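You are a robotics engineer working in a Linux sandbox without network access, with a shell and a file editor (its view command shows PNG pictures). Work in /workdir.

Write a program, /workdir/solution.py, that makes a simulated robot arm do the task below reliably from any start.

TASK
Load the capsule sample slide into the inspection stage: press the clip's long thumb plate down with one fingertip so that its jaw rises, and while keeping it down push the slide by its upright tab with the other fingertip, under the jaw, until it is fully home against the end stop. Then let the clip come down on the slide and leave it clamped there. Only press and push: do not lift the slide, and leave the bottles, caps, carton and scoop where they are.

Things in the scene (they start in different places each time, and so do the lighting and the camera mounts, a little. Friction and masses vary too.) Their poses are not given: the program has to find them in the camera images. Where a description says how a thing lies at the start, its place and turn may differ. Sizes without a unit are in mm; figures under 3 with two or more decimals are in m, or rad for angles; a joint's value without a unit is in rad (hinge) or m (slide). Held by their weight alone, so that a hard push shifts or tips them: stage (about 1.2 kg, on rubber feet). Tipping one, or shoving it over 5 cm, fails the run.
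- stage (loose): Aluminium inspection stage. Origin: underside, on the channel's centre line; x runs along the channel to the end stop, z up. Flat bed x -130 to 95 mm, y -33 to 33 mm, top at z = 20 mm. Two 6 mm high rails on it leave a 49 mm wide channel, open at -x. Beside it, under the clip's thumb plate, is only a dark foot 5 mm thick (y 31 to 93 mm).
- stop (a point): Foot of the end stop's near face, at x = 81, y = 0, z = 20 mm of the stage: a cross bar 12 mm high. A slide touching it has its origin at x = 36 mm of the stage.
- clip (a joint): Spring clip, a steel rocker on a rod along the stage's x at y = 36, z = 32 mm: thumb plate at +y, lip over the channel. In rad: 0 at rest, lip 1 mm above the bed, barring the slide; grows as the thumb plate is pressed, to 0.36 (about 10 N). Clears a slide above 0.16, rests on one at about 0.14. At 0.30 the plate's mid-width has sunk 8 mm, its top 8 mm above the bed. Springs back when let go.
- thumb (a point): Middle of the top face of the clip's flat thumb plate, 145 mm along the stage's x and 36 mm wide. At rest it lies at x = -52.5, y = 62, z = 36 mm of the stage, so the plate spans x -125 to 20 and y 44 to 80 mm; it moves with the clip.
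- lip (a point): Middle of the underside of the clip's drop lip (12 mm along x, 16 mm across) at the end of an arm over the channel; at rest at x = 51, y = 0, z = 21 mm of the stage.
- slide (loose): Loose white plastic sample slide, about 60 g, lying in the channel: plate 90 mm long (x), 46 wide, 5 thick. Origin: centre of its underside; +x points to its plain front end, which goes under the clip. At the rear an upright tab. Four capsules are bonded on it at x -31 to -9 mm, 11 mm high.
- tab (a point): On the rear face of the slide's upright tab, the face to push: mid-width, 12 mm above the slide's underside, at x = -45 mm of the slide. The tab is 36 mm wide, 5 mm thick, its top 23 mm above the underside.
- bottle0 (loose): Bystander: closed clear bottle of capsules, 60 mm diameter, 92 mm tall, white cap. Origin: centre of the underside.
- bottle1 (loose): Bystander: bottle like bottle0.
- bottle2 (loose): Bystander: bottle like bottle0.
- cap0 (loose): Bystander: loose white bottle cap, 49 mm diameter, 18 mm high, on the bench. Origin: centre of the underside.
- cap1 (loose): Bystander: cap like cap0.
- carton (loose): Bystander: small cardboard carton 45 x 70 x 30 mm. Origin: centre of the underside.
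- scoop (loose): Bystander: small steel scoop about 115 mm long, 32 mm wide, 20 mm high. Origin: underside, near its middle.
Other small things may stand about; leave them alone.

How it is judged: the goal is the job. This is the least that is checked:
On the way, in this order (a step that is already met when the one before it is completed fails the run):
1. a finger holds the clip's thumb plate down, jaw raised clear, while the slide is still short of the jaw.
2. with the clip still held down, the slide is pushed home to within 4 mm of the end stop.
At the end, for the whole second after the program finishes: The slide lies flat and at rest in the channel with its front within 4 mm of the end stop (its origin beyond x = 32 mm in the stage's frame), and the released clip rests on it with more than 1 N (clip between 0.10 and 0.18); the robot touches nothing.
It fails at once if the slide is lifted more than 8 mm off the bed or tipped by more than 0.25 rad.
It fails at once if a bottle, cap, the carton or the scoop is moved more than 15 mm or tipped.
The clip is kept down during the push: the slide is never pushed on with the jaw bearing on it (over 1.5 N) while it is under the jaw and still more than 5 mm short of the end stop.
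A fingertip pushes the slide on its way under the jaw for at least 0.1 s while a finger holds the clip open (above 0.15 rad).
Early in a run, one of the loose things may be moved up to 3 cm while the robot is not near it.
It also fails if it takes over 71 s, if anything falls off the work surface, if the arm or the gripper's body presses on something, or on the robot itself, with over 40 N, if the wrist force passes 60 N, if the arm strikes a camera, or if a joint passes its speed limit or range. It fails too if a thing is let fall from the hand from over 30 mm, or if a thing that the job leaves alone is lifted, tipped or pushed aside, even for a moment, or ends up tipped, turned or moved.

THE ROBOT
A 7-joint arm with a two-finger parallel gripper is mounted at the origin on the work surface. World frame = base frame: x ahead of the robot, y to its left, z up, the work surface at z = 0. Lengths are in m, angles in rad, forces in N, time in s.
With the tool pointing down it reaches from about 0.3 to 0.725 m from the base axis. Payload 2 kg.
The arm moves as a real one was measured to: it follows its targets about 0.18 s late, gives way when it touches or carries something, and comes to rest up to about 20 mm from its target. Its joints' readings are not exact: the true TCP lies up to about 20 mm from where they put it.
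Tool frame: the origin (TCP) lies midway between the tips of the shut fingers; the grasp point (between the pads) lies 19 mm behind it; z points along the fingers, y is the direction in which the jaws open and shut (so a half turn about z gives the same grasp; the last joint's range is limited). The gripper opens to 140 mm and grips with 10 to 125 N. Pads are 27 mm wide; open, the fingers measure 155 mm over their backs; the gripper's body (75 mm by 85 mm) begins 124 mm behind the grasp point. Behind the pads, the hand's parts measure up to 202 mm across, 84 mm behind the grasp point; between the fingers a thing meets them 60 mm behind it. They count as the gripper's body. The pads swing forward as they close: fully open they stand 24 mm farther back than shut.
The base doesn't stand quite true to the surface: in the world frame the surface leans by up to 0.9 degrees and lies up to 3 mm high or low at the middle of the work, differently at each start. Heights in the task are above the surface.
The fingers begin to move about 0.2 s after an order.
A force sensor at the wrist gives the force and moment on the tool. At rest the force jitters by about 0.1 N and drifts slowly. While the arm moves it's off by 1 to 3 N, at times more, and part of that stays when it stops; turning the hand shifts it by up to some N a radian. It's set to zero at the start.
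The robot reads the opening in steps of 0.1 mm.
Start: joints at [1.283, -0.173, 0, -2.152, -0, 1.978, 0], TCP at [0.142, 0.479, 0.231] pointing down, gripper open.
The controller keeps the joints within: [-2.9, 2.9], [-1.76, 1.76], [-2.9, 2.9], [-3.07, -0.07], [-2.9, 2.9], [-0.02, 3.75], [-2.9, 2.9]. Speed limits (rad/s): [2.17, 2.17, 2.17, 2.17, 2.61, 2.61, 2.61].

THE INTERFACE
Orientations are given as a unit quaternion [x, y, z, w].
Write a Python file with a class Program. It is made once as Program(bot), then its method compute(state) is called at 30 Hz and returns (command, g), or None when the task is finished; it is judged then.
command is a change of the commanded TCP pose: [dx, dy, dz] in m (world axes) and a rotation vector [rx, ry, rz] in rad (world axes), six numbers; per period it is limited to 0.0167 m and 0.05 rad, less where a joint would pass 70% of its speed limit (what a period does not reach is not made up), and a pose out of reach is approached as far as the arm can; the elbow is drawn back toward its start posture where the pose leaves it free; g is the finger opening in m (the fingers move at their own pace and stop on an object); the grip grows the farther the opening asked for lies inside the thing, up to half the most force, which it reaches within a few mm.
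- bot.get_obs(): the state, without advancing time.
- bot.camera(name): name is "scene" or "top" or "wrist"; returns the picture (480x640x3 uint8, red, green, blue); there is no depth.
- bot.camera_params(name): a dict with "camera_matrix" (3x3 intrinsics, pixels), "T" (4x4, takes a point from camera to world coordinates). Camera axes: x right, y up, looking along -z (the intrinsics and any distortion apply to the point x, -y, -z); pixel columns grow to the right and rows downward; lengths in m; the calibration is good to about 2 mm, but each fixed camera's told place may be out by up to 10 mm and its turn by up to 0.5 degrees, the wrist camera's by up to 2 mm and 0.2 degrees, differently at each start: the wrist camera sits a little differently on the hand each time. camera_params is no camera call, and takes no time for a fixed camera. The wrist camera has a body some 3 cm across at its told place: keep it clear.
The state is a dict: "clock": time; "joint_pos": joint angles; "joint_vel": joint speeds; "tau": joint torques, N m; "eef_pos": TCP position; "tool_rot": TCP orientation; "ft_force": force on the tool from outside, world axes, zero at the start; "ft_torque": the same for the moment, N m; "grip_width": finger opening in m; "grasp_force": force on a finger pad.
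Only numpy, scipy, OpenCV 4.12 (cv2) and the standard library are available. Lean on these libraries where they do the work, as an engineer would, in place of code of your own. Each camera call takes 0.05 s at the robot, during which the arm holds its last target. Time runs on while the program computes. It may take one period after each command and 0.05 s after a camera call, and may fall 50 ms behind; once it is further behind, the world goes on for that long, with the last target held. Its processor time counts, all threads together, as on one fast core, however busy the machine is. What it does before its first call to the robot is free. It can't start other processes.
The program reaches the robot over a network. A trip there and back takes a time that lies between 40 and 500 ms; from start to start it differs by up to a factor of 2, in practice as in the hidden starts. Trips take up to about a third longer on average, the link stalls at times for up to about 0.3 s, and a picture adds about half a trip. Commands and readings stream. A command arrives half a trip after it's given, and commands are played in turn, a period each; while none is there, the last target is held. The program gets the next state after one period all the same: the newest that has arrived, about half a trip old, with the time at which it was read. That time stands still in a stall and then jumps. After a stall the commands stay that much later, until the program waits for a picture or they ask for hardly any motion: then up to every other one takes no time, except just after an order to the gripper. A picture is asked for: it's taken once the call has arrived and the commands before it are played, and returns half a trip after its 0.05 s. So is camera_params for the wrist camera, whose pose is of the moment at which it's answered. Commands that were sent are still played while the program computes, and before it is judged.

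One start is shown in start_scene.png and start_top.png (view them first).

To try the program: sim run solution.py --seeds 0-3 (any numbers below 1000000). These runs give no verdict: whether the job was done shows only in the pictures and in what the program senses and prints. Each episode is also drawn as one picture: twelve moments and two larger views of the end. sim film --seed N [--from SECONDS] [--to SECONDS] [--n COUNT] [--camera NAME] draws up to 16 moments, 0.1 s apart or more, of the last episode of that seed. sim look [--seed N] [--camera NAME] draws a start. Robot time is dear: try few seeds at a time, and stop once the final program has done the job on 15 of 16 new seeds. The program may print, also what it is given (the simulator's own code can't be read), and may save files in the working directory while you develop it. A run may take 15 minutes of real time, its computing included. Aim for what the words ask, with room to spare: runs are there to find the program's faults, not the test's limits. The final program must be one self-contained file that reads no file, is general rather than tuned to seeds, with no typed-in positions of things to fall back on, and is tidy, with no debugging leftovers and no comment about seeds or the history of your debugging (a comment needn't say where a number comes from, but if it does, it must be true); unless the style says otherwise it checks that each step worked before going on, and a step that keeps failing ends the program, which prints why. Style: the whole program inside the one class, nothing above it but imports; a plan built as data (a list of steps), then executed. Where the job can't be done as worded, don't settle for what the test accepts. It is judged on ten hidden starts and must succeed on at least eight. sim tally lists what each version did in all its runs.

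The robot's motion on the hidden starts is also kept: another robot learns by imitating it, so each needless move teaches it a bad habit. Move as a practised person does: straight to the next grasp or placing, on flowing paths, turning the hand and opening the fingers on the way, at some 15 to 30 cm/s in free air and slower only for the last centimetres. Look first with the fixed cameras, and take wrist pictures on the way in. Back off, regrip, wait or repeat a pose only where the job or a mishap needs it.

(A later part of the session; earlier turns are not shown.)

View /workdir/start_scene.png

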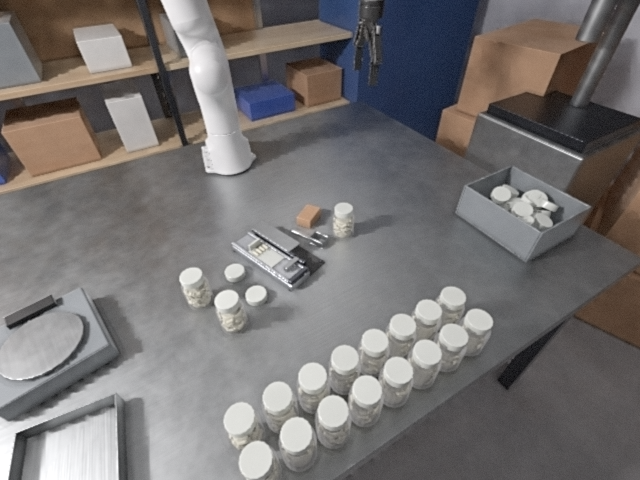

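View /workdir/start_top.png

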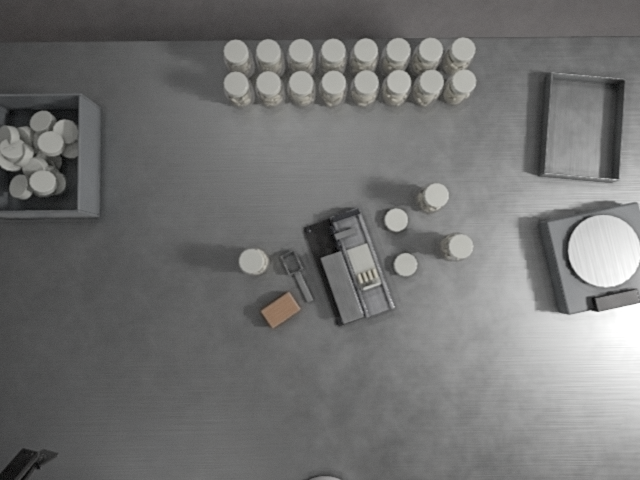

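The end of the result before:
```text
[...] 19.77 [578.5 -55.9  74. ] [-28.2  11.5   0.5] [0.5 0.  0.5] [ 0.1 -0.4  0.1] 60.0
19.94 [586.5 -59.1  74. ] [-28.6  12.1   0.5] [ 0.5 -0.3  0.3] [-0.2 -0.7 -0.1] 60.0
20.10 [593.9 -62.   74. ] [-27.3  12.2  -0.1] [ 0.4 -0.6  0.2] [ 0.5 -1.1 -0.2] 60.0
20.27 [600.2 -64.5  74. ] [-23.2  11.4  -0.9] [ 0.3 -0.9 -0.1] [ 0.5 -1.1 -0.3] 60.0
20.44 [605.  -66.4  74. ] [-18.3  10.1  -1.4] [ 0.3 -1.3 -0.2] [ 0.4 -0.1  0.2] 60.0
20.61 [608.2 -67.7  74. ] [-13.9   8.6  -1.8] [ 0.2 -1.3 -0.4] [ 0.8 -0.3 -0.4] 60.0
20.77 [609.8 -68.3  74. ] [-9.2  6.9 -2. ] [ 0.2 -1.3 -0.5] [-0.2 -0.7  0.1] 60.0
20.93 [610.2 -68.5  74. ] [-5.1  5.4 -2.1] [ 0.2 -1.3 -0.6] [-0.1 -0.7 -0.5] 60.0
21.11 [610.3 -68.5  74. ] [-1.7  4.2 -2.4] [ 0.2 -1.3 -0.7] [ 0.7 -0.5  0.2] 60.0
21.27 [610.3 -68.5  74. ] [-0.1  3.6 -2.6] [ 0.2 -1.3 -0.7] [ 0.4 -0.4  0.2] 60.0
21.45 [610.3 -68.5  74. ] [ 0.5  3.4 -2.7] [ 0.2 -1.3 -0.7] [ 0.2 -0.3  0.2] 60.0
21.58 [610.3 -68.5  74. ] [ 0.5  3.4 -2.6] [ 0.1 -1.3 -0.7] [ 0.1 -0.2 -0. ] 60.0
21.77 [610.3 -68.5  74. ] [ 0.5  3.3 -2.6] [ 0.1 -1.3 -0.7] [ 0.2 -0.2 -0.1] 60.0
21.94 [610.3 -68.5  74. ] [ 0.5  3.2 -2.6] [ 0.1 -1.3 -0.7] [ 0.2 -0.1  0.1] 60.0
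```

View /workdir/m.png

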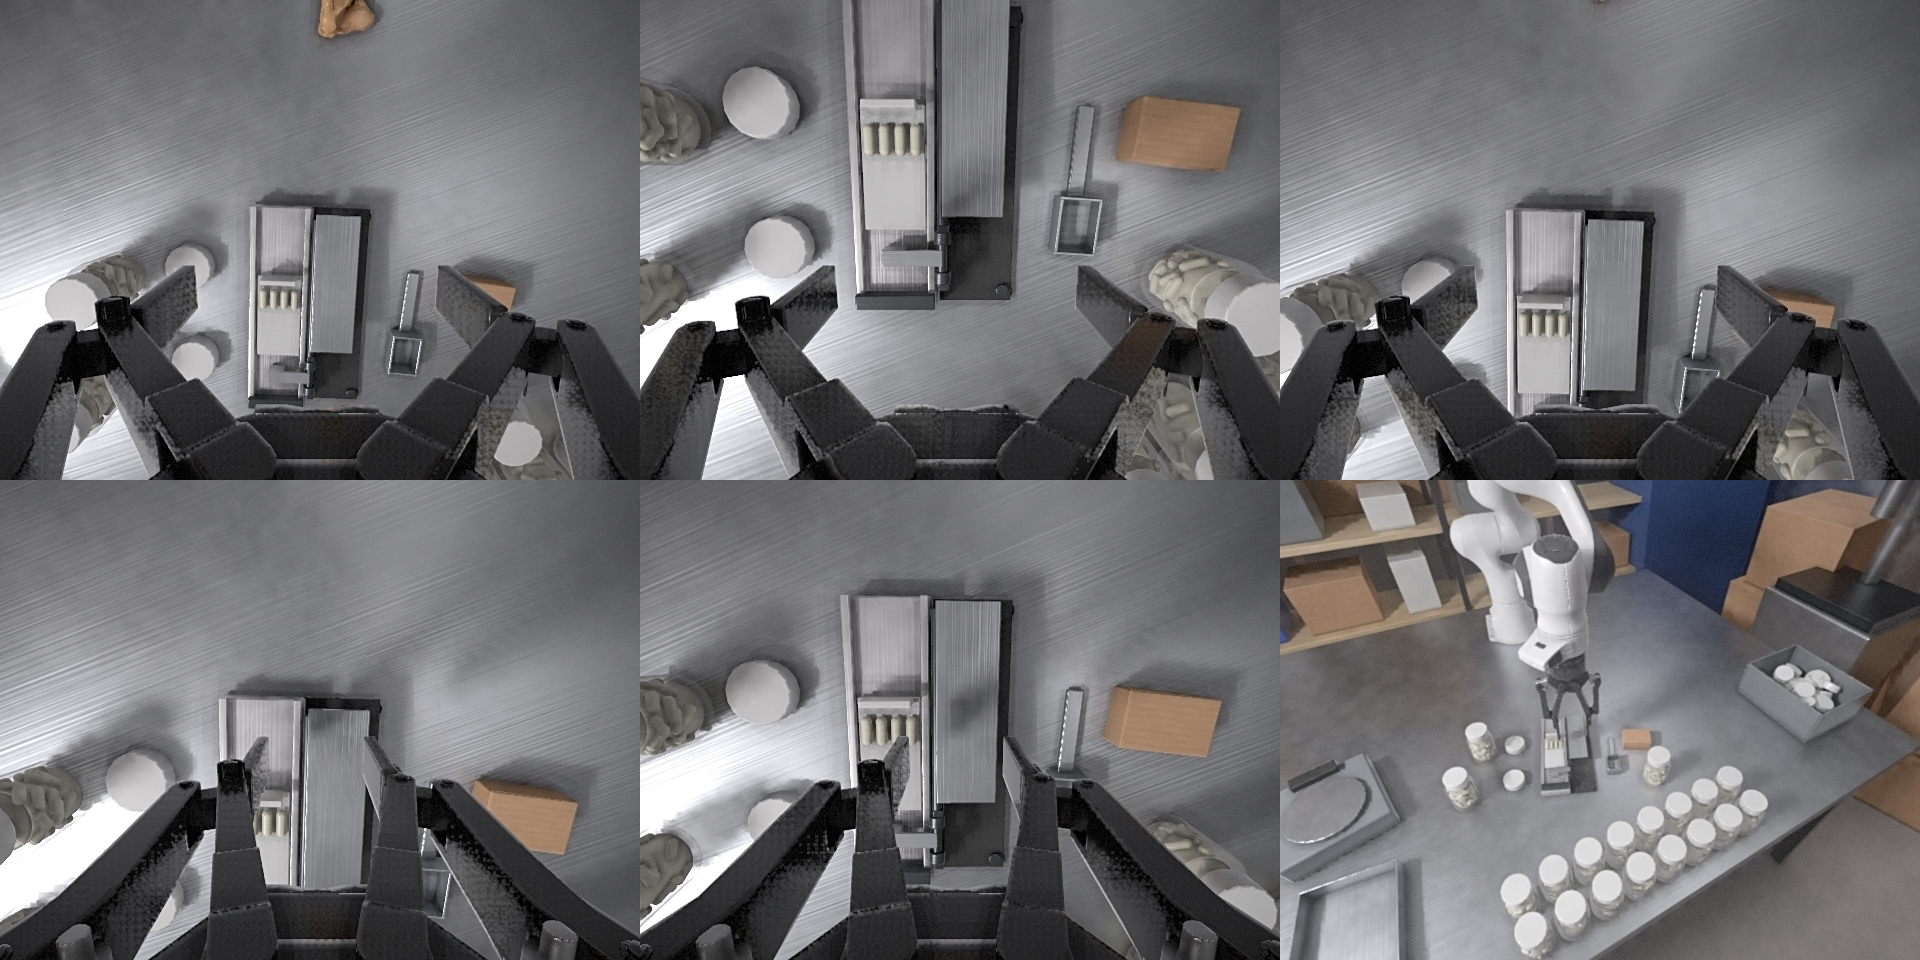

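```bash
cd /workdir; python3 -c "
import pickle,numpy as np,cv2
log,pics=pickle.load(open('d/p1.pkl','rb'))
w=[p[1][...,::-1] for p in pics if p[0]=='wrist']
z=lambda im,x,y,W,H,k:cv2.resize(im[y:y+H,x:x+W],None,fx=k,fy=k,interpolation=cv2.INTER_CUBIC)
cv2.imwrite('m.png',np.hstack([z(w[1],190,0,210,320,4),z(w[4],190,90,210,320,4)]))
cv2.imwrite('m2.png',np.hstack([z(w[0],230,190,160,230,5),z(pics[0][1][...,::-1],280,120,160,230,5)]))
"
```

View /workdir/m.png

View /workdir/m2.png

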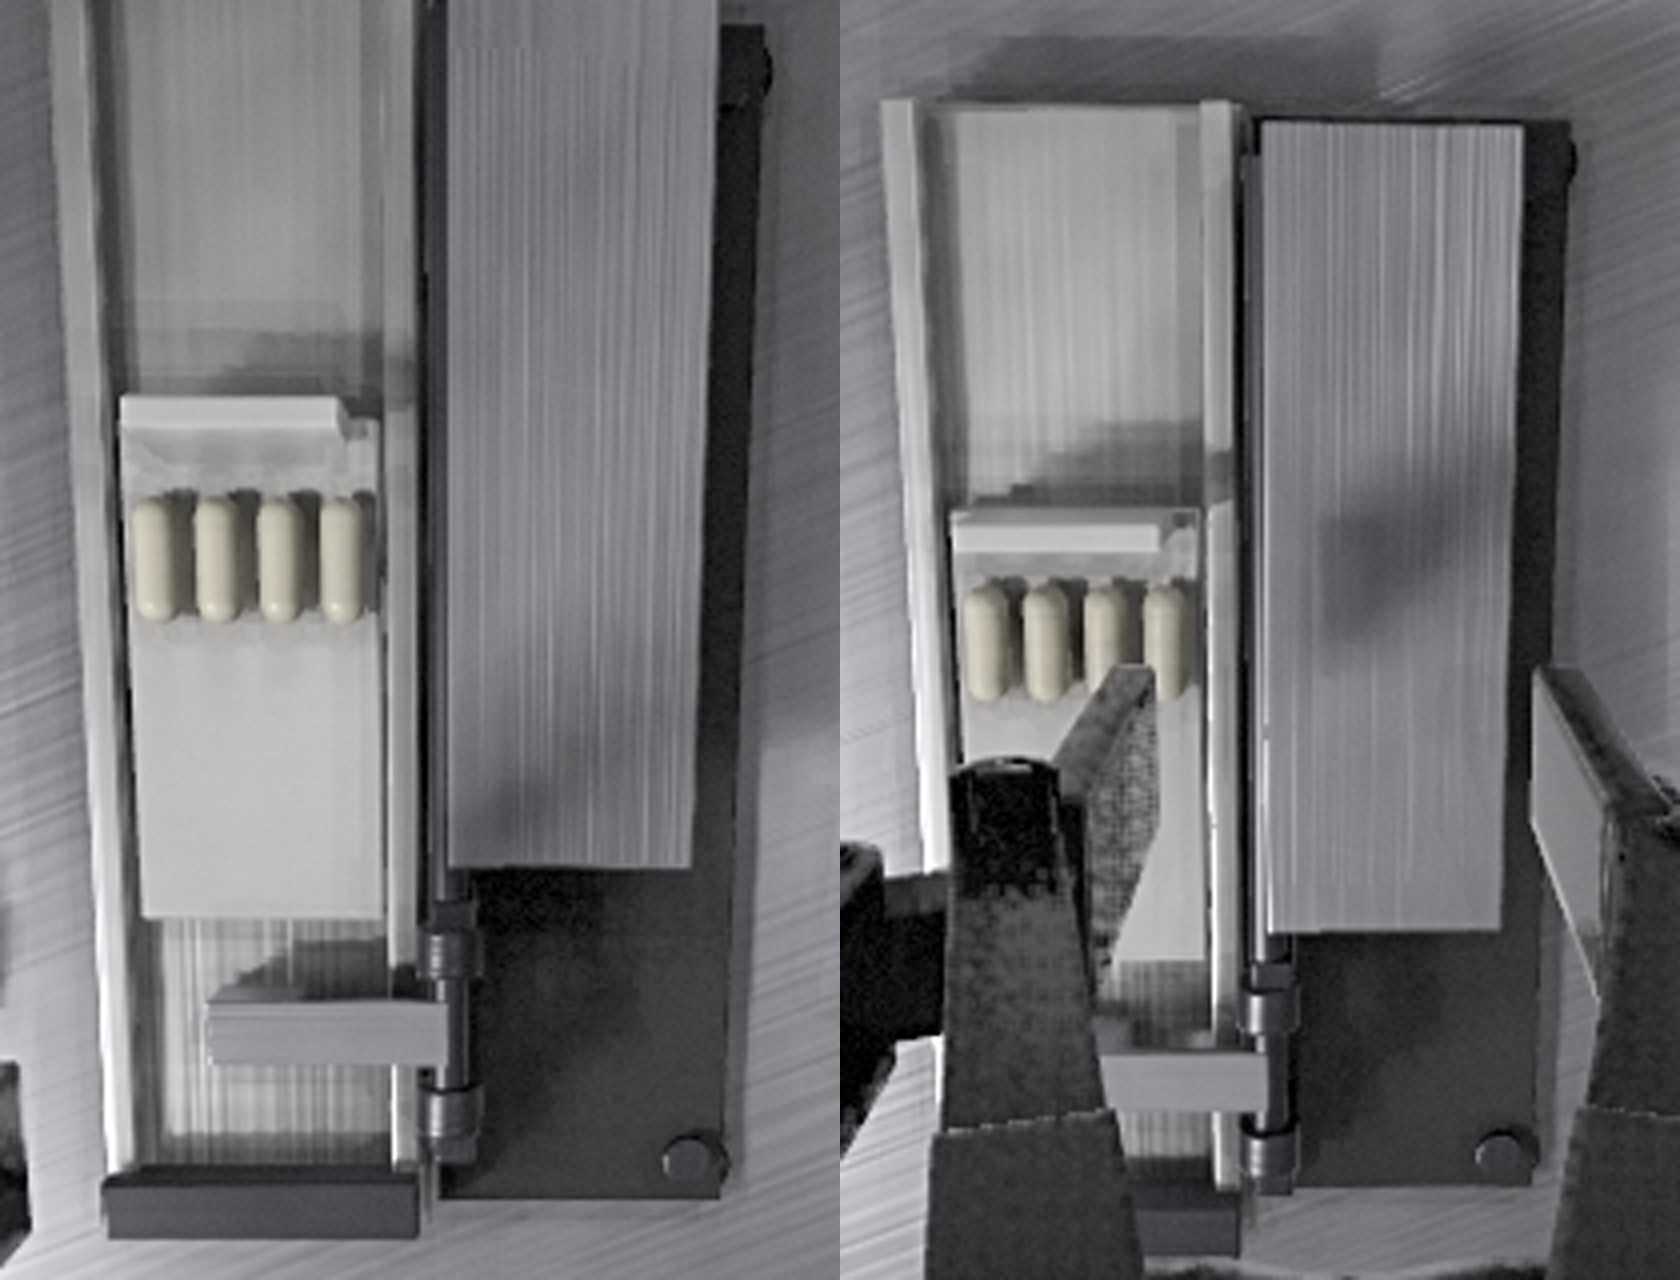

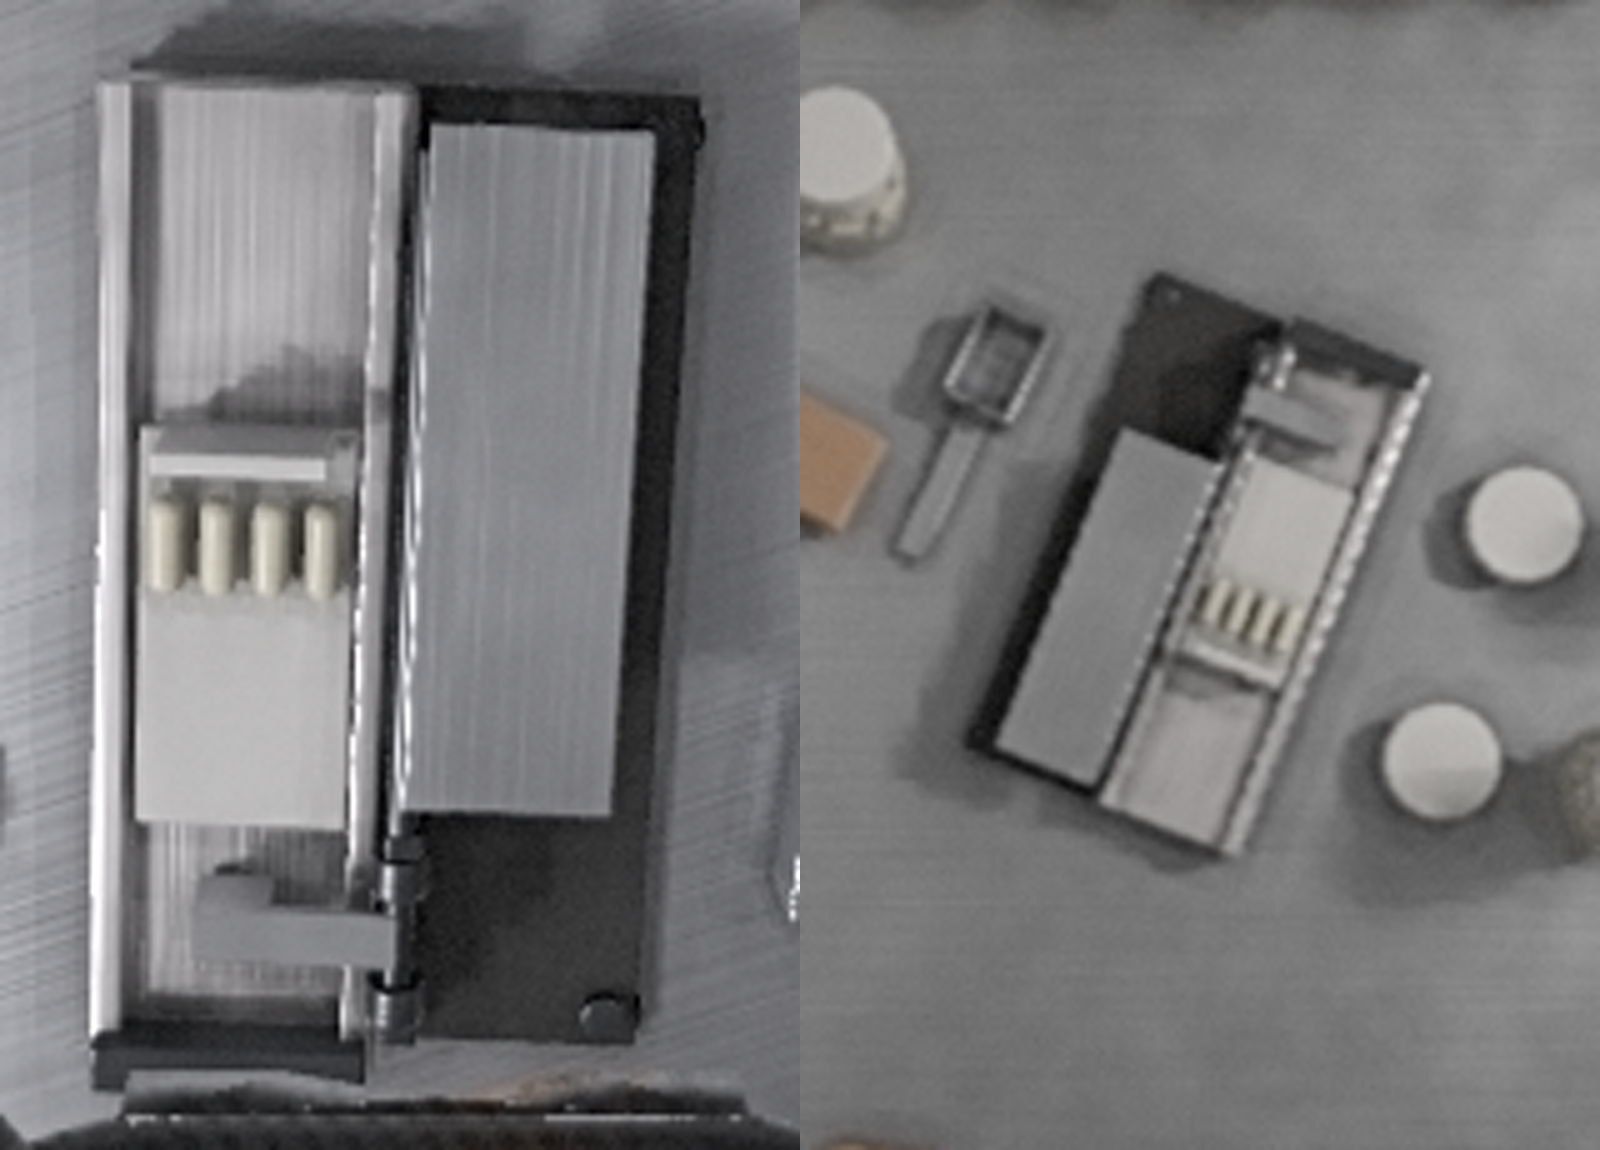

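```bash
cd /workdir; cat > t1.py <<'E'
import pickle,numpy as np,cv2
from scipy.spatial.transform import Rotation as R
np.set_printoptions(precision=2,suppress=True,linewidth=200)
log,pics=pickle.load(open('d/p1.pkl','rb'))
for n,im,p,st in pics:
    if n=='wrist':
        T=np.eye(4);T[:3,:3]=R.from_quat(st['tool_rot']).as_matrix();T[:3,3]=st['eef_pos']
        X=np.linalg.inv(T)@p['T']; print(X[:3,3]*1e3,np.degrees(R.from_matrix(X[:3,:3]).as_rotvec()))
w=[p for p in pics if p[0]=='wrist']
# hand-picked corners in one wrist picture -> PnP, then back-project other features
n,im,p,st=w[4]; K=p['camera_matrix']
px=lambda u,v:((u-840+.5)/4-.5+190,(v+.5)/4-.5+90)
uv=np.array([px(1263,123),px(1523,126),px(1500,929),px(1268,931),px(1532,1185),px(1568,121),px(1201,101),px(912,100)])
P=np.array([[-125,44,36],[-125,80,36],[20,80,36],[20,44,36],[95,93,5],[-130,93,5],[-130,24.5,26],[-130,-24.5,26]],float)
ok,rv,tv=cv2.solvePnP(P,uv,K,None,flags=cv2.SOLVEPNP_SQPNP); rv,tv=cv2.solvePnPRefineLM(P,uv,K,None,rv,tv)
print(cv2.projectPoints(P,rv,tv,K,None)[0][:,0]-uv)
Rm=cv2.Rodrigues(rv)[0]; C=-Rm.T@tv[:,0]; print(C)
def bp(q,z):
    d=Rm.T@np.linalg.solve(K,[*q,1]); return C+d*(z-C[2])/d[2]
for q,z in [((882,100),26),((1232,101),26),((1240,1255),32),((1240,1205),32),((1265,1055),36),((1265,1110),36),((955,523),43),((1158,552),43),((1150,961),25),((1165,588),28),((1165,700),28),((988,640),28),((1045,640),28),((1165,640),28)]: print(q,bp(px(*q),z))
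Tc=p['T']@np.diag([1,-1,-1,1]); S=np.eye(4);S[:3,:3]=Rm;S[:3,3]=tv[:,0]/1e3; S=Tc@S; print(S[:3,3]*1e3,R.from_matrix(S[:3,:3]).as_euler('xyz',degrees=True))
E
python3 t1.py
```

```text
[ -66.93   -0.77 -223.87] [ 121.03 -121.14  -12.55]
[ -66.93   -0.77 -223.87] [ 121.04 -121.14  -12.55]
[ -66.93   -0.76 -223.87] [ 121.04 -121.14  -12.55]
[ -66.93   -0.77 -223.87] [ 121.03 -121.14  -12.55]
[ -66.93   -0.77 -223.87] [ 121.03 -121.14  -12.55]
[[ 6.87  0.45]
 [-4.07 -0.25]
 [-4.66  1.37]
 [ 5.72 -1.04]
 [-0.95  1.06]
 [ 1.05 -1.58]
 [-3.85 -0.07]
 [-0.21  0.2 ]]
[-99.53  72.02 285.26]
(882, 100) [-130.13  -29.78   26.  ]
(1232, 101) [-129.95   32.65   26.  ]
(1240, 1255) [94.9  33.05 32.  ]
(1240, 1205) [83.3  33.15 32.  ]
(1265, 1055) [47.1  38.93 36.  ]
(1265, 1110) [59.   38.88 36.  ]
(955, 523) [-57.52 -14.55  43.  ]
(1158, 552) [-53.13  21.47  43.  ]
(1150, 961) [33.9  14.31 25.  ]
(1165, 588) [-43.45  19.52  28.  ]
(1165, 700) [-21.69  19.08  28.  ]
(988, 640) [-32.54 -14.7   28.  ]
(1045, 640) [-32.83  -3.68  28.  ]
(1165, 640) [-33.45  19.32  28.  ]
[ 618.16 -122.8     3.91] [  4.79  -0.16 -22.8 ]
```

```bash
cd /workdir; sed -i 's/\[-125,44,36\]/[-125,39,36]/; s/\[20,44,36\]/[20,39,36]/' t1.py; python3 t1.py | tail -n +6
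```

```text
[[ 2.52  0.39]
 [-1.34 -0.01]
 [-1.58  0.52]
 [ 2.13 -0.52]
 [-0.38  0.54]
 [ 0.51 -0.69]
 [-1.96 -0.02]
 [ 0.06 -0.16]]
[-96.14  54.09 286.91]
(882, 100) [-129.87  -29.79   26.  ]
(1232, 101) [-130.02   31.26   26.  ]
(1240, 1255) [92.81 31.09 32.  ]
(1240, 1205) [81.45 31.2  32.  ]
(1265, 1055) [46.13 36.68 36.  ]
(1265, 1110) [57.85 36.61 36.  ]
(955, 523) [-58.1  -15.94  43.  ]
(1158, 552) [-53.3   19.12  43.  ]
(1150, 961) [32.2 13.2 25. ]
(1165, 588) [-43.91  18.12  28.  ]
(1165, 700) [-22.39  17.69  28.  ]
(988, 640) [-33.72 -15.19  28.  ]
(1045, 640) [-33.81  -4.52  28.  ]
(1165, 640) [-34.01  17.92  28.  ]
[ 618.51 -123.1     7.52] [  1.16  -0.91 -22.7 ]
```

```bash
cd /workdir; cat > vis.py <<'E'
import cv2
import numpy as np
from scipy.ndimage import map_coordinates, uniform_filter1d
from scipy.optimize import least_squares
from scipy.spatial.transform import Rotation


class Program:
    # Stage edges in mm: start, end, direction of the brighter side, moves with the clip.
    EDGES = [
        ((-122, 80, 36), (17, 80, 36), (0, -1, 0), True),       # thumb plate, outer
        ((20, 42, 36), (20, 77, 36), (-1, 0, 0), True),         # thumb plate, front
        ((-125, 42, 36), (-125, 77, 36), (1, 0, 0), True),      # thumb plate, rear
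        ((-112, 93, 5), (76, 93, 5), (0, 1, 0), False),         # foot, outer
        ((95, 46, 5), (95, 88, 5), (1, 0, 0), False),           # foot, front
        ((-130, 42, 4), (-130, 88, 4), (-1, 0, 0), False),      # foot, rear
        ((-126, -24.5, 26), (76, -24.5, 26), (0, -1, 0), False),  # far rail, inner
        ((-126, -30.5, 26), (76, -30.5, 26), (0, 1, 0), False),   # far rail, outer
        ((-126, 30.5, 26), (20, 30.5, 26), (0, -1, 0), False),  # near rail, outer
        ((-130, -20, 20), (-130, 20, 20), (1, 0, 0), False),    # bed, rear
        ((93, -27, 32), (93, 27, 32), (1, 0, 0), False),        # end stop, back
    ]
    HINGE = np.array([0.0, 0.036, 0.032])

    @staticmethod
    def pose(position, rotation):
        matrix = np.eye(4)
        matrix[:3, :3], matrix[:3, 3] = rotation.as_matrix(), position
        return matrix

    @staticmethod
    def apply(matrix, points):
        return np.asarray(points) @ matrix[:3, :3].T + matrix[:3, 3]

    @staticmethod
    def projection(intrinsics, camera_pose):
        return intrinsics @ np.diag([1.0, -1.0, -1.0]) @ np.linalg.inv(camera_pose)[:3]

    def project(self, view, points):
        pixels = self.apply(view, points)
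        return pixels[..., :2] / pixels[..., 2:]

    @staticmethod
    def sample(channel, pixels):
        return map_coordinates(channel, [pixels[..., 1], pixels[..., 0]], order=1, mode="nearest")

    @staticmethod
    def log_grey(image):
        return np.log(cv2.cvtColor(image, cv2.COLOR_RGB2GRAY).astype(np.float32) + 15)

    def build_model(self):
        rows = []
        for start, end, bright, on_clip in self.EDGES:
            count = int(np.linalg.norm(np.subtract(end, start)) / (3 if bright[0] else 5)) + 1
            rows += [(*point / 1000, *bright, on_clip) for point in np.linspace(start, end, count)]
        rows = np.array(rows)
        self.edge_points, self.edge_normals, self.on_clip = rows[:, :3], rows[:, 3:6], rows[:, 6] > 0

    def model(self, clip):
        points = self.edge_points.copy()
        points[self.on_clip] = self.HINGE + Rotation.from_euler("x", -clip).apply(points[self.on_clip] - self.HINGE)
        return points

    def search(self, image, view, centre, reach, yaws, heights):
        cell, level, half = 0.003, 0.03, 56
        size = 2 * (np.ceil(np.array(reach) / cell).astype(int) + half) + 1
        corner = centre[:2] - (size // 2) * cell
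        grey = cv2.GaussianBlur(self.log_grey(image), (0, 0), 1.0)
        best = (-np.inf, None)
        for height in heights:
            grid = np.array([[cell, 0, corner[0]], [0, cell, corner[1]], [0, 0, height + level], [0, 0, 1]])
            warp = view @ grid
            flat = cv2.warpPerspective(grey, warp, tuple(size), flags=cv2.INTER_LINEAR | cv2.WARP_INVERSE_MAP,
                                       borderMode=cv2.BORDER_REPLICATE)
            field = np.dstack([cv2.Sobel(flat, cv2.CV_32F, 1, 0), cv2.Sobel(flat, cv2.CV_32F, 0, 1)]) / 8
            field /= np.linalg.norm(field, axis=2, keepdims=True) + 0.05
            field = cv2.GaussianBlur(field, (0, 0), 0.7)
            for yaw in yaws:
                stage = self.pose([*centre[:2], height], Rotation.from_euler("z", yaw))
                cells = self.project(np.c_[np.linalg.solve(warp, view)], self.apply(stage, self.edge_points))
                cells = np.clip(np.rint(cells - size // 2 + half).astype(int), 0, 2 * half)
                template = np.zeros((2 * half + 1, 2 * half + 1, 2), np.float32)
                np.add.at(template, (cells[:, 1], cells[:, 0]), self.edge_normals @ stage[:2, :3].T)
                _, score, _, spot = cv2.minMaxLoc(cv2.matchTemplate(field, template, cv2.TM_CCORR))
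                if score > best[0]:
                    stage[:2, 3] = corner + (np.array(spot) + half) * cell
                    best = (score, stage)
        self.score = best[0] / len(self.edge_points)
        return best[1]

    def refine(self, image, view, guess, clip, spread):
        grey = cv2.GaussianBlur(self.log_grey(image), (0, 0), 0.7)

        def stage_at(x):
            return guess @ self.pose(x[:3], Rotation.from_rotvec(x[3:6]))

        def pixels_at(x, shift=0.0):
            return self.project(view, self.apply(stage_at(x), self.model(clip + x[6]) + shift))

        x = np.zeros(7)
        for radius in (4.0, 3.0, 2.0, 1.5, 1.5):
            pixels = pixels_at(x)
            along = pixels_at(x, 1e-3 * np.cross(self.edge_normals, [0, 0, 1])) - pixels
            across = along[:, ::-1] * [1, -1] / np.linalg.norm(along, axis=1, keepdims=True)
            across *= np.sign(np.sum(across * (pixels_at(x, 1e-3 * self.edge_normals) - pixels), 1))[:, None]
            offsets = np.arange(-1.5 * radius, 1.5 * radius + 0.01, 0.125)
            line = pixels[:, None] + offsets[:, None] * across[:, None]
            contrast = self.sample(grey, line + 0.7 * across[:, None]) - self.sample(grey, line - 0.7 * across[:, None])
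            peak = np.argmax(contrast * np.exp(-0.5 * (offsets / (1.5 * radius)) ** 2), axis=1)
            rows = np.arange(len(peak))
            found, weight = line[rows, peak], np.clip(contrast[rows, peak] / 0.15, 0, 1)

            def residuals(x):
                return np.r_[weight * np.sum((pixels_at(x) - found) * across, 1), 0.5 * x / spread]

            x = least_squares(residuals, x, x_scale=spread, loss="cauchy", f_scale=radius / 3, max_nfev=6).x
        miss = np.sum((pixels_at(x) - found) * across, 1)
        self.miss, self.weight = miss, weight
        return stage_at(x), clip + x[6], np.mean((abs(miss) < 0.8) & (weight > 0.3))

    def find_slide(self, image, view, stage):
        xs = np.arange(-0.125, 0.05, 0.0005)
        grid = np.stack(np.meshgrid(xs, np.linspace(-0.02, 0.02, 21), [0.029], indexing="ij"), -1)[:, :, 0]
        red, green, blue = cv2.split(image.astype(np.float32))
        yellow = self.sample(((red + green) / 2 - blue) / (green + 30), self.project(view, self.apply(stage, grid)))
        profile = yellow.mean(axis=1)
        match = uniform_filter1d(profile, 44, mode="nearest") - uniform_filter1d(profile, 72, mode="nearest")
        return xs[np.argmax(match)] + 0.020, match.max()
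E
cat > t2.py <<'E'
import pickle,numpy as np,cv2,time
from vis import *
R=Rotation
cv2.setNumThreads(1)
np.set_printoptions(precision=2,suppress=True,linewidth=200)
log,pics=pickle.load(open('d/p1.pkl','rb'))
P=Program(); P.build_model()
def show(S): return f"{S[:3,3]*1e3} {R.from_matrix(S[:3,:3]).as_euler('xyz',degrees=True)}"
def draw(im,view,S,clip,k=3,W=130):
    px=P.project(view,P.apply(S,P.model(clip))); c=px.mean(0)
    M=np.array([[k,0,k*(W-c[0])],[0,k,k*(W-c[1])]]); o=cv2.warpAffine(im[...,::-1].copy(),M,(int(2*W*k),)*2,flags=cv2.INTER_CUBIC)
    for q in px@M[:,:2].T+M[:,2]: cv2.circle(o,tuple(int(round(v)) for v in q),1,(0,0,255),-1)
    return o
if __name__=='__main__':
    p=pics[0][2]; view=P.projection(p['camera_matrix'],p['T']); out=[]
    for im in [cv2.imread(f'pics/look_{i}.png')[...,::-1].copy() for i in range(1,7)]+[cv2.imread('start_top.png')[...,::-1].copy(),pics[0][1]]:
        t=time.process_time(); S=P.search(im,view,np.array([.55,0]),(.22,.35),np.radians(np.arange(-180,180,4)),[0]); t1=time.process_time()
        S2,c,q=P.refine(im,view,S,0,np.array([.01,.01,.003,.005,.005,.05,.001]))
        print(show(S),round(P.score,2),show(S2),round(q,2),P.find_slide(im,view,S2),t1-t,time.process_time()-t1); out.append(draw(im,view,S2,0,3,75))
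    cv2.imwrite('m.png',np.vstack([np.hstack(out[:4]),np.hstack(out[4:])])); out=[]
    S0=S2
    for n,im,p,st in pics:
        if n!='wrist': continue
        view=P.projection(p['camera_matrix'],p['T']); yaw=np.arctan2(S0[1,0],S0[0,0])
        t=time.process_time(); S=P.search(im,view,S0[:3,3],(.06,.06),yaw+np.radians(np.arange(-12,13,3)),[-.015,0,.015]); t1=time.process_time()
        S2,c,q=P.refine(im,view,S,0,np.array([.01,.01,.02,.015,.015,.05,.05]))
        print(show(S),round(P.score,2),show(S2),round(c,3),round(q,2),P.find_slide(im,view,S2),t1-t,time.process_time()-t1); out.append(draw(im,view,S2,c,2,165))
    cv2.imwrite('m2.png',np.vstack([np.hstack(out[:3]),np.hstack(out[2:])]))
E
python3 t2.py
```

View /workdir/m.png

View /workdir/m2.png

```text
[ 613. -111.    0.] [  0.   0. -24.] 0.53 [ 612.17 -109.53   10.61] [ -0.12   1.86 -22.84] 0.98 (np.float64(-0.013999999999999919), np.float32(0.015291251)) 0.3691416700000001 0.0312164399999999
[616. 162.   0.] [ 0.  0. 20.] 0.49 [616.2  165.96 -11.14] [-0.48  0.71 21.  ] 0.98 (np.float64(-0.03199999999999993), np.float32(0.009812385)) 0.37037664999999986 0.028186460000000135
[568. -18.   0.] [  0.   0. -20.] 0.54 [565.71 -15.46 -11.45] [  1.09   3.46 -20.6 ] 0.92 (np.float64(-0.020999999999999925), np.float32(0.01588573)) 0.36385159999999983 0.0296396600000004
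[649. -69.   0.] [0. 0. 4.] 0.5 [649.18 -70.05 -13.41] [-0.08  0.31  1.91] 0.92 (np.float64(-0.03799999999999994), np.float32(0.011883017)) 0.36360049000000005 0.028703929999999822
[601. -66.   0.] [  0.   0. -20.] 0.57 [600.94 -66.44 -18.51] [ -1.17   2.71 -21.05] 0.94 (np.float64(-0.020999999999999925), np.float32(0.014631264)) 0.3701761699999997 0.029480260000000147
[607. 123.   0.] [ 0.  0. -8.] 0.52 [605.71 123.66  -1.35] [ 0.64  2.22 -9.44] 0.85 (np.float64(-0.03999999999999994), np.float32(0.016106348)) 0.37511983000000004 0.029069659999999775
[559. -75.   0.] [ 0.  0. 20.] 0.44 [559.89 -74.02  13.98] [-0.1   0.18 18.71] 0.91 (np.float64(-0.02749999999999993), np.float32(0.012089975)) 0.37118167999999985 0.028987129999999972
[ 613. -111.    0.] [  0.   0. -24.] 0.53 [ 612.14 -109.55   10.43] [ -0.13   1.83 -22.86] 0.97 (np.float64(-0.013999999999999919), np.float32(0.015280873)) 0.35841192 0.028080199999999778
[ 618.14 -124.55   15.  ] [  0.     0.   -22.86] 0.54 [ 618.8  -125.36   12.  ] [ -0.57  -1.04 -22.98] -0.007 0.91 (np.float64(-0.013999999999999919), np.float32(0.021041378)) 0.04683028 0.026925270000000445
[ 615.14 -121.55   15.  ] [  0.     0.   -22.86] 0.49 [ 617.88 -123.29    8.47] [ -0.43  -1.19 -22.75] -0.056 0.81 (np.float64(-0.012999999999999918), np.float32(0.023073815)) 0.046475508999999526 0.02520011000000011
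[ 615.14 -121.55   15.  ] [  0.     0.   -22.86] 0.44 [ 618.82 -123.02   10.94] [ -0.39  -1.54 -22.76] -0.015 0.81 (np.float64(-0.013499999999999918), np.float32(0.021365825)) 0.045813529999999325 0.025926190000000737
[ 618.14 -124.55    0.  ] [  0.     0.   -22.86] 0.26 [ 619.12 -121.79    6.44] [ -0.58   1.28 -22.33] 0.021 0.5 (np.float64(-0.013999999999999919), np.float32(0.013753185)) 0.046114079999999724 0.02740467000000013
[ 615.14 -121.55   15.  ] [  0.     0.   -22.86] 0.35 [ 618.51 -122.82    9.21] [ -0.18  -0.95 -22.68] -0.015 0.84 (np.float64(-0.013999999999999919), np.float32(0.023427252)) 0.04622942000000041 0.024573079999999692
```

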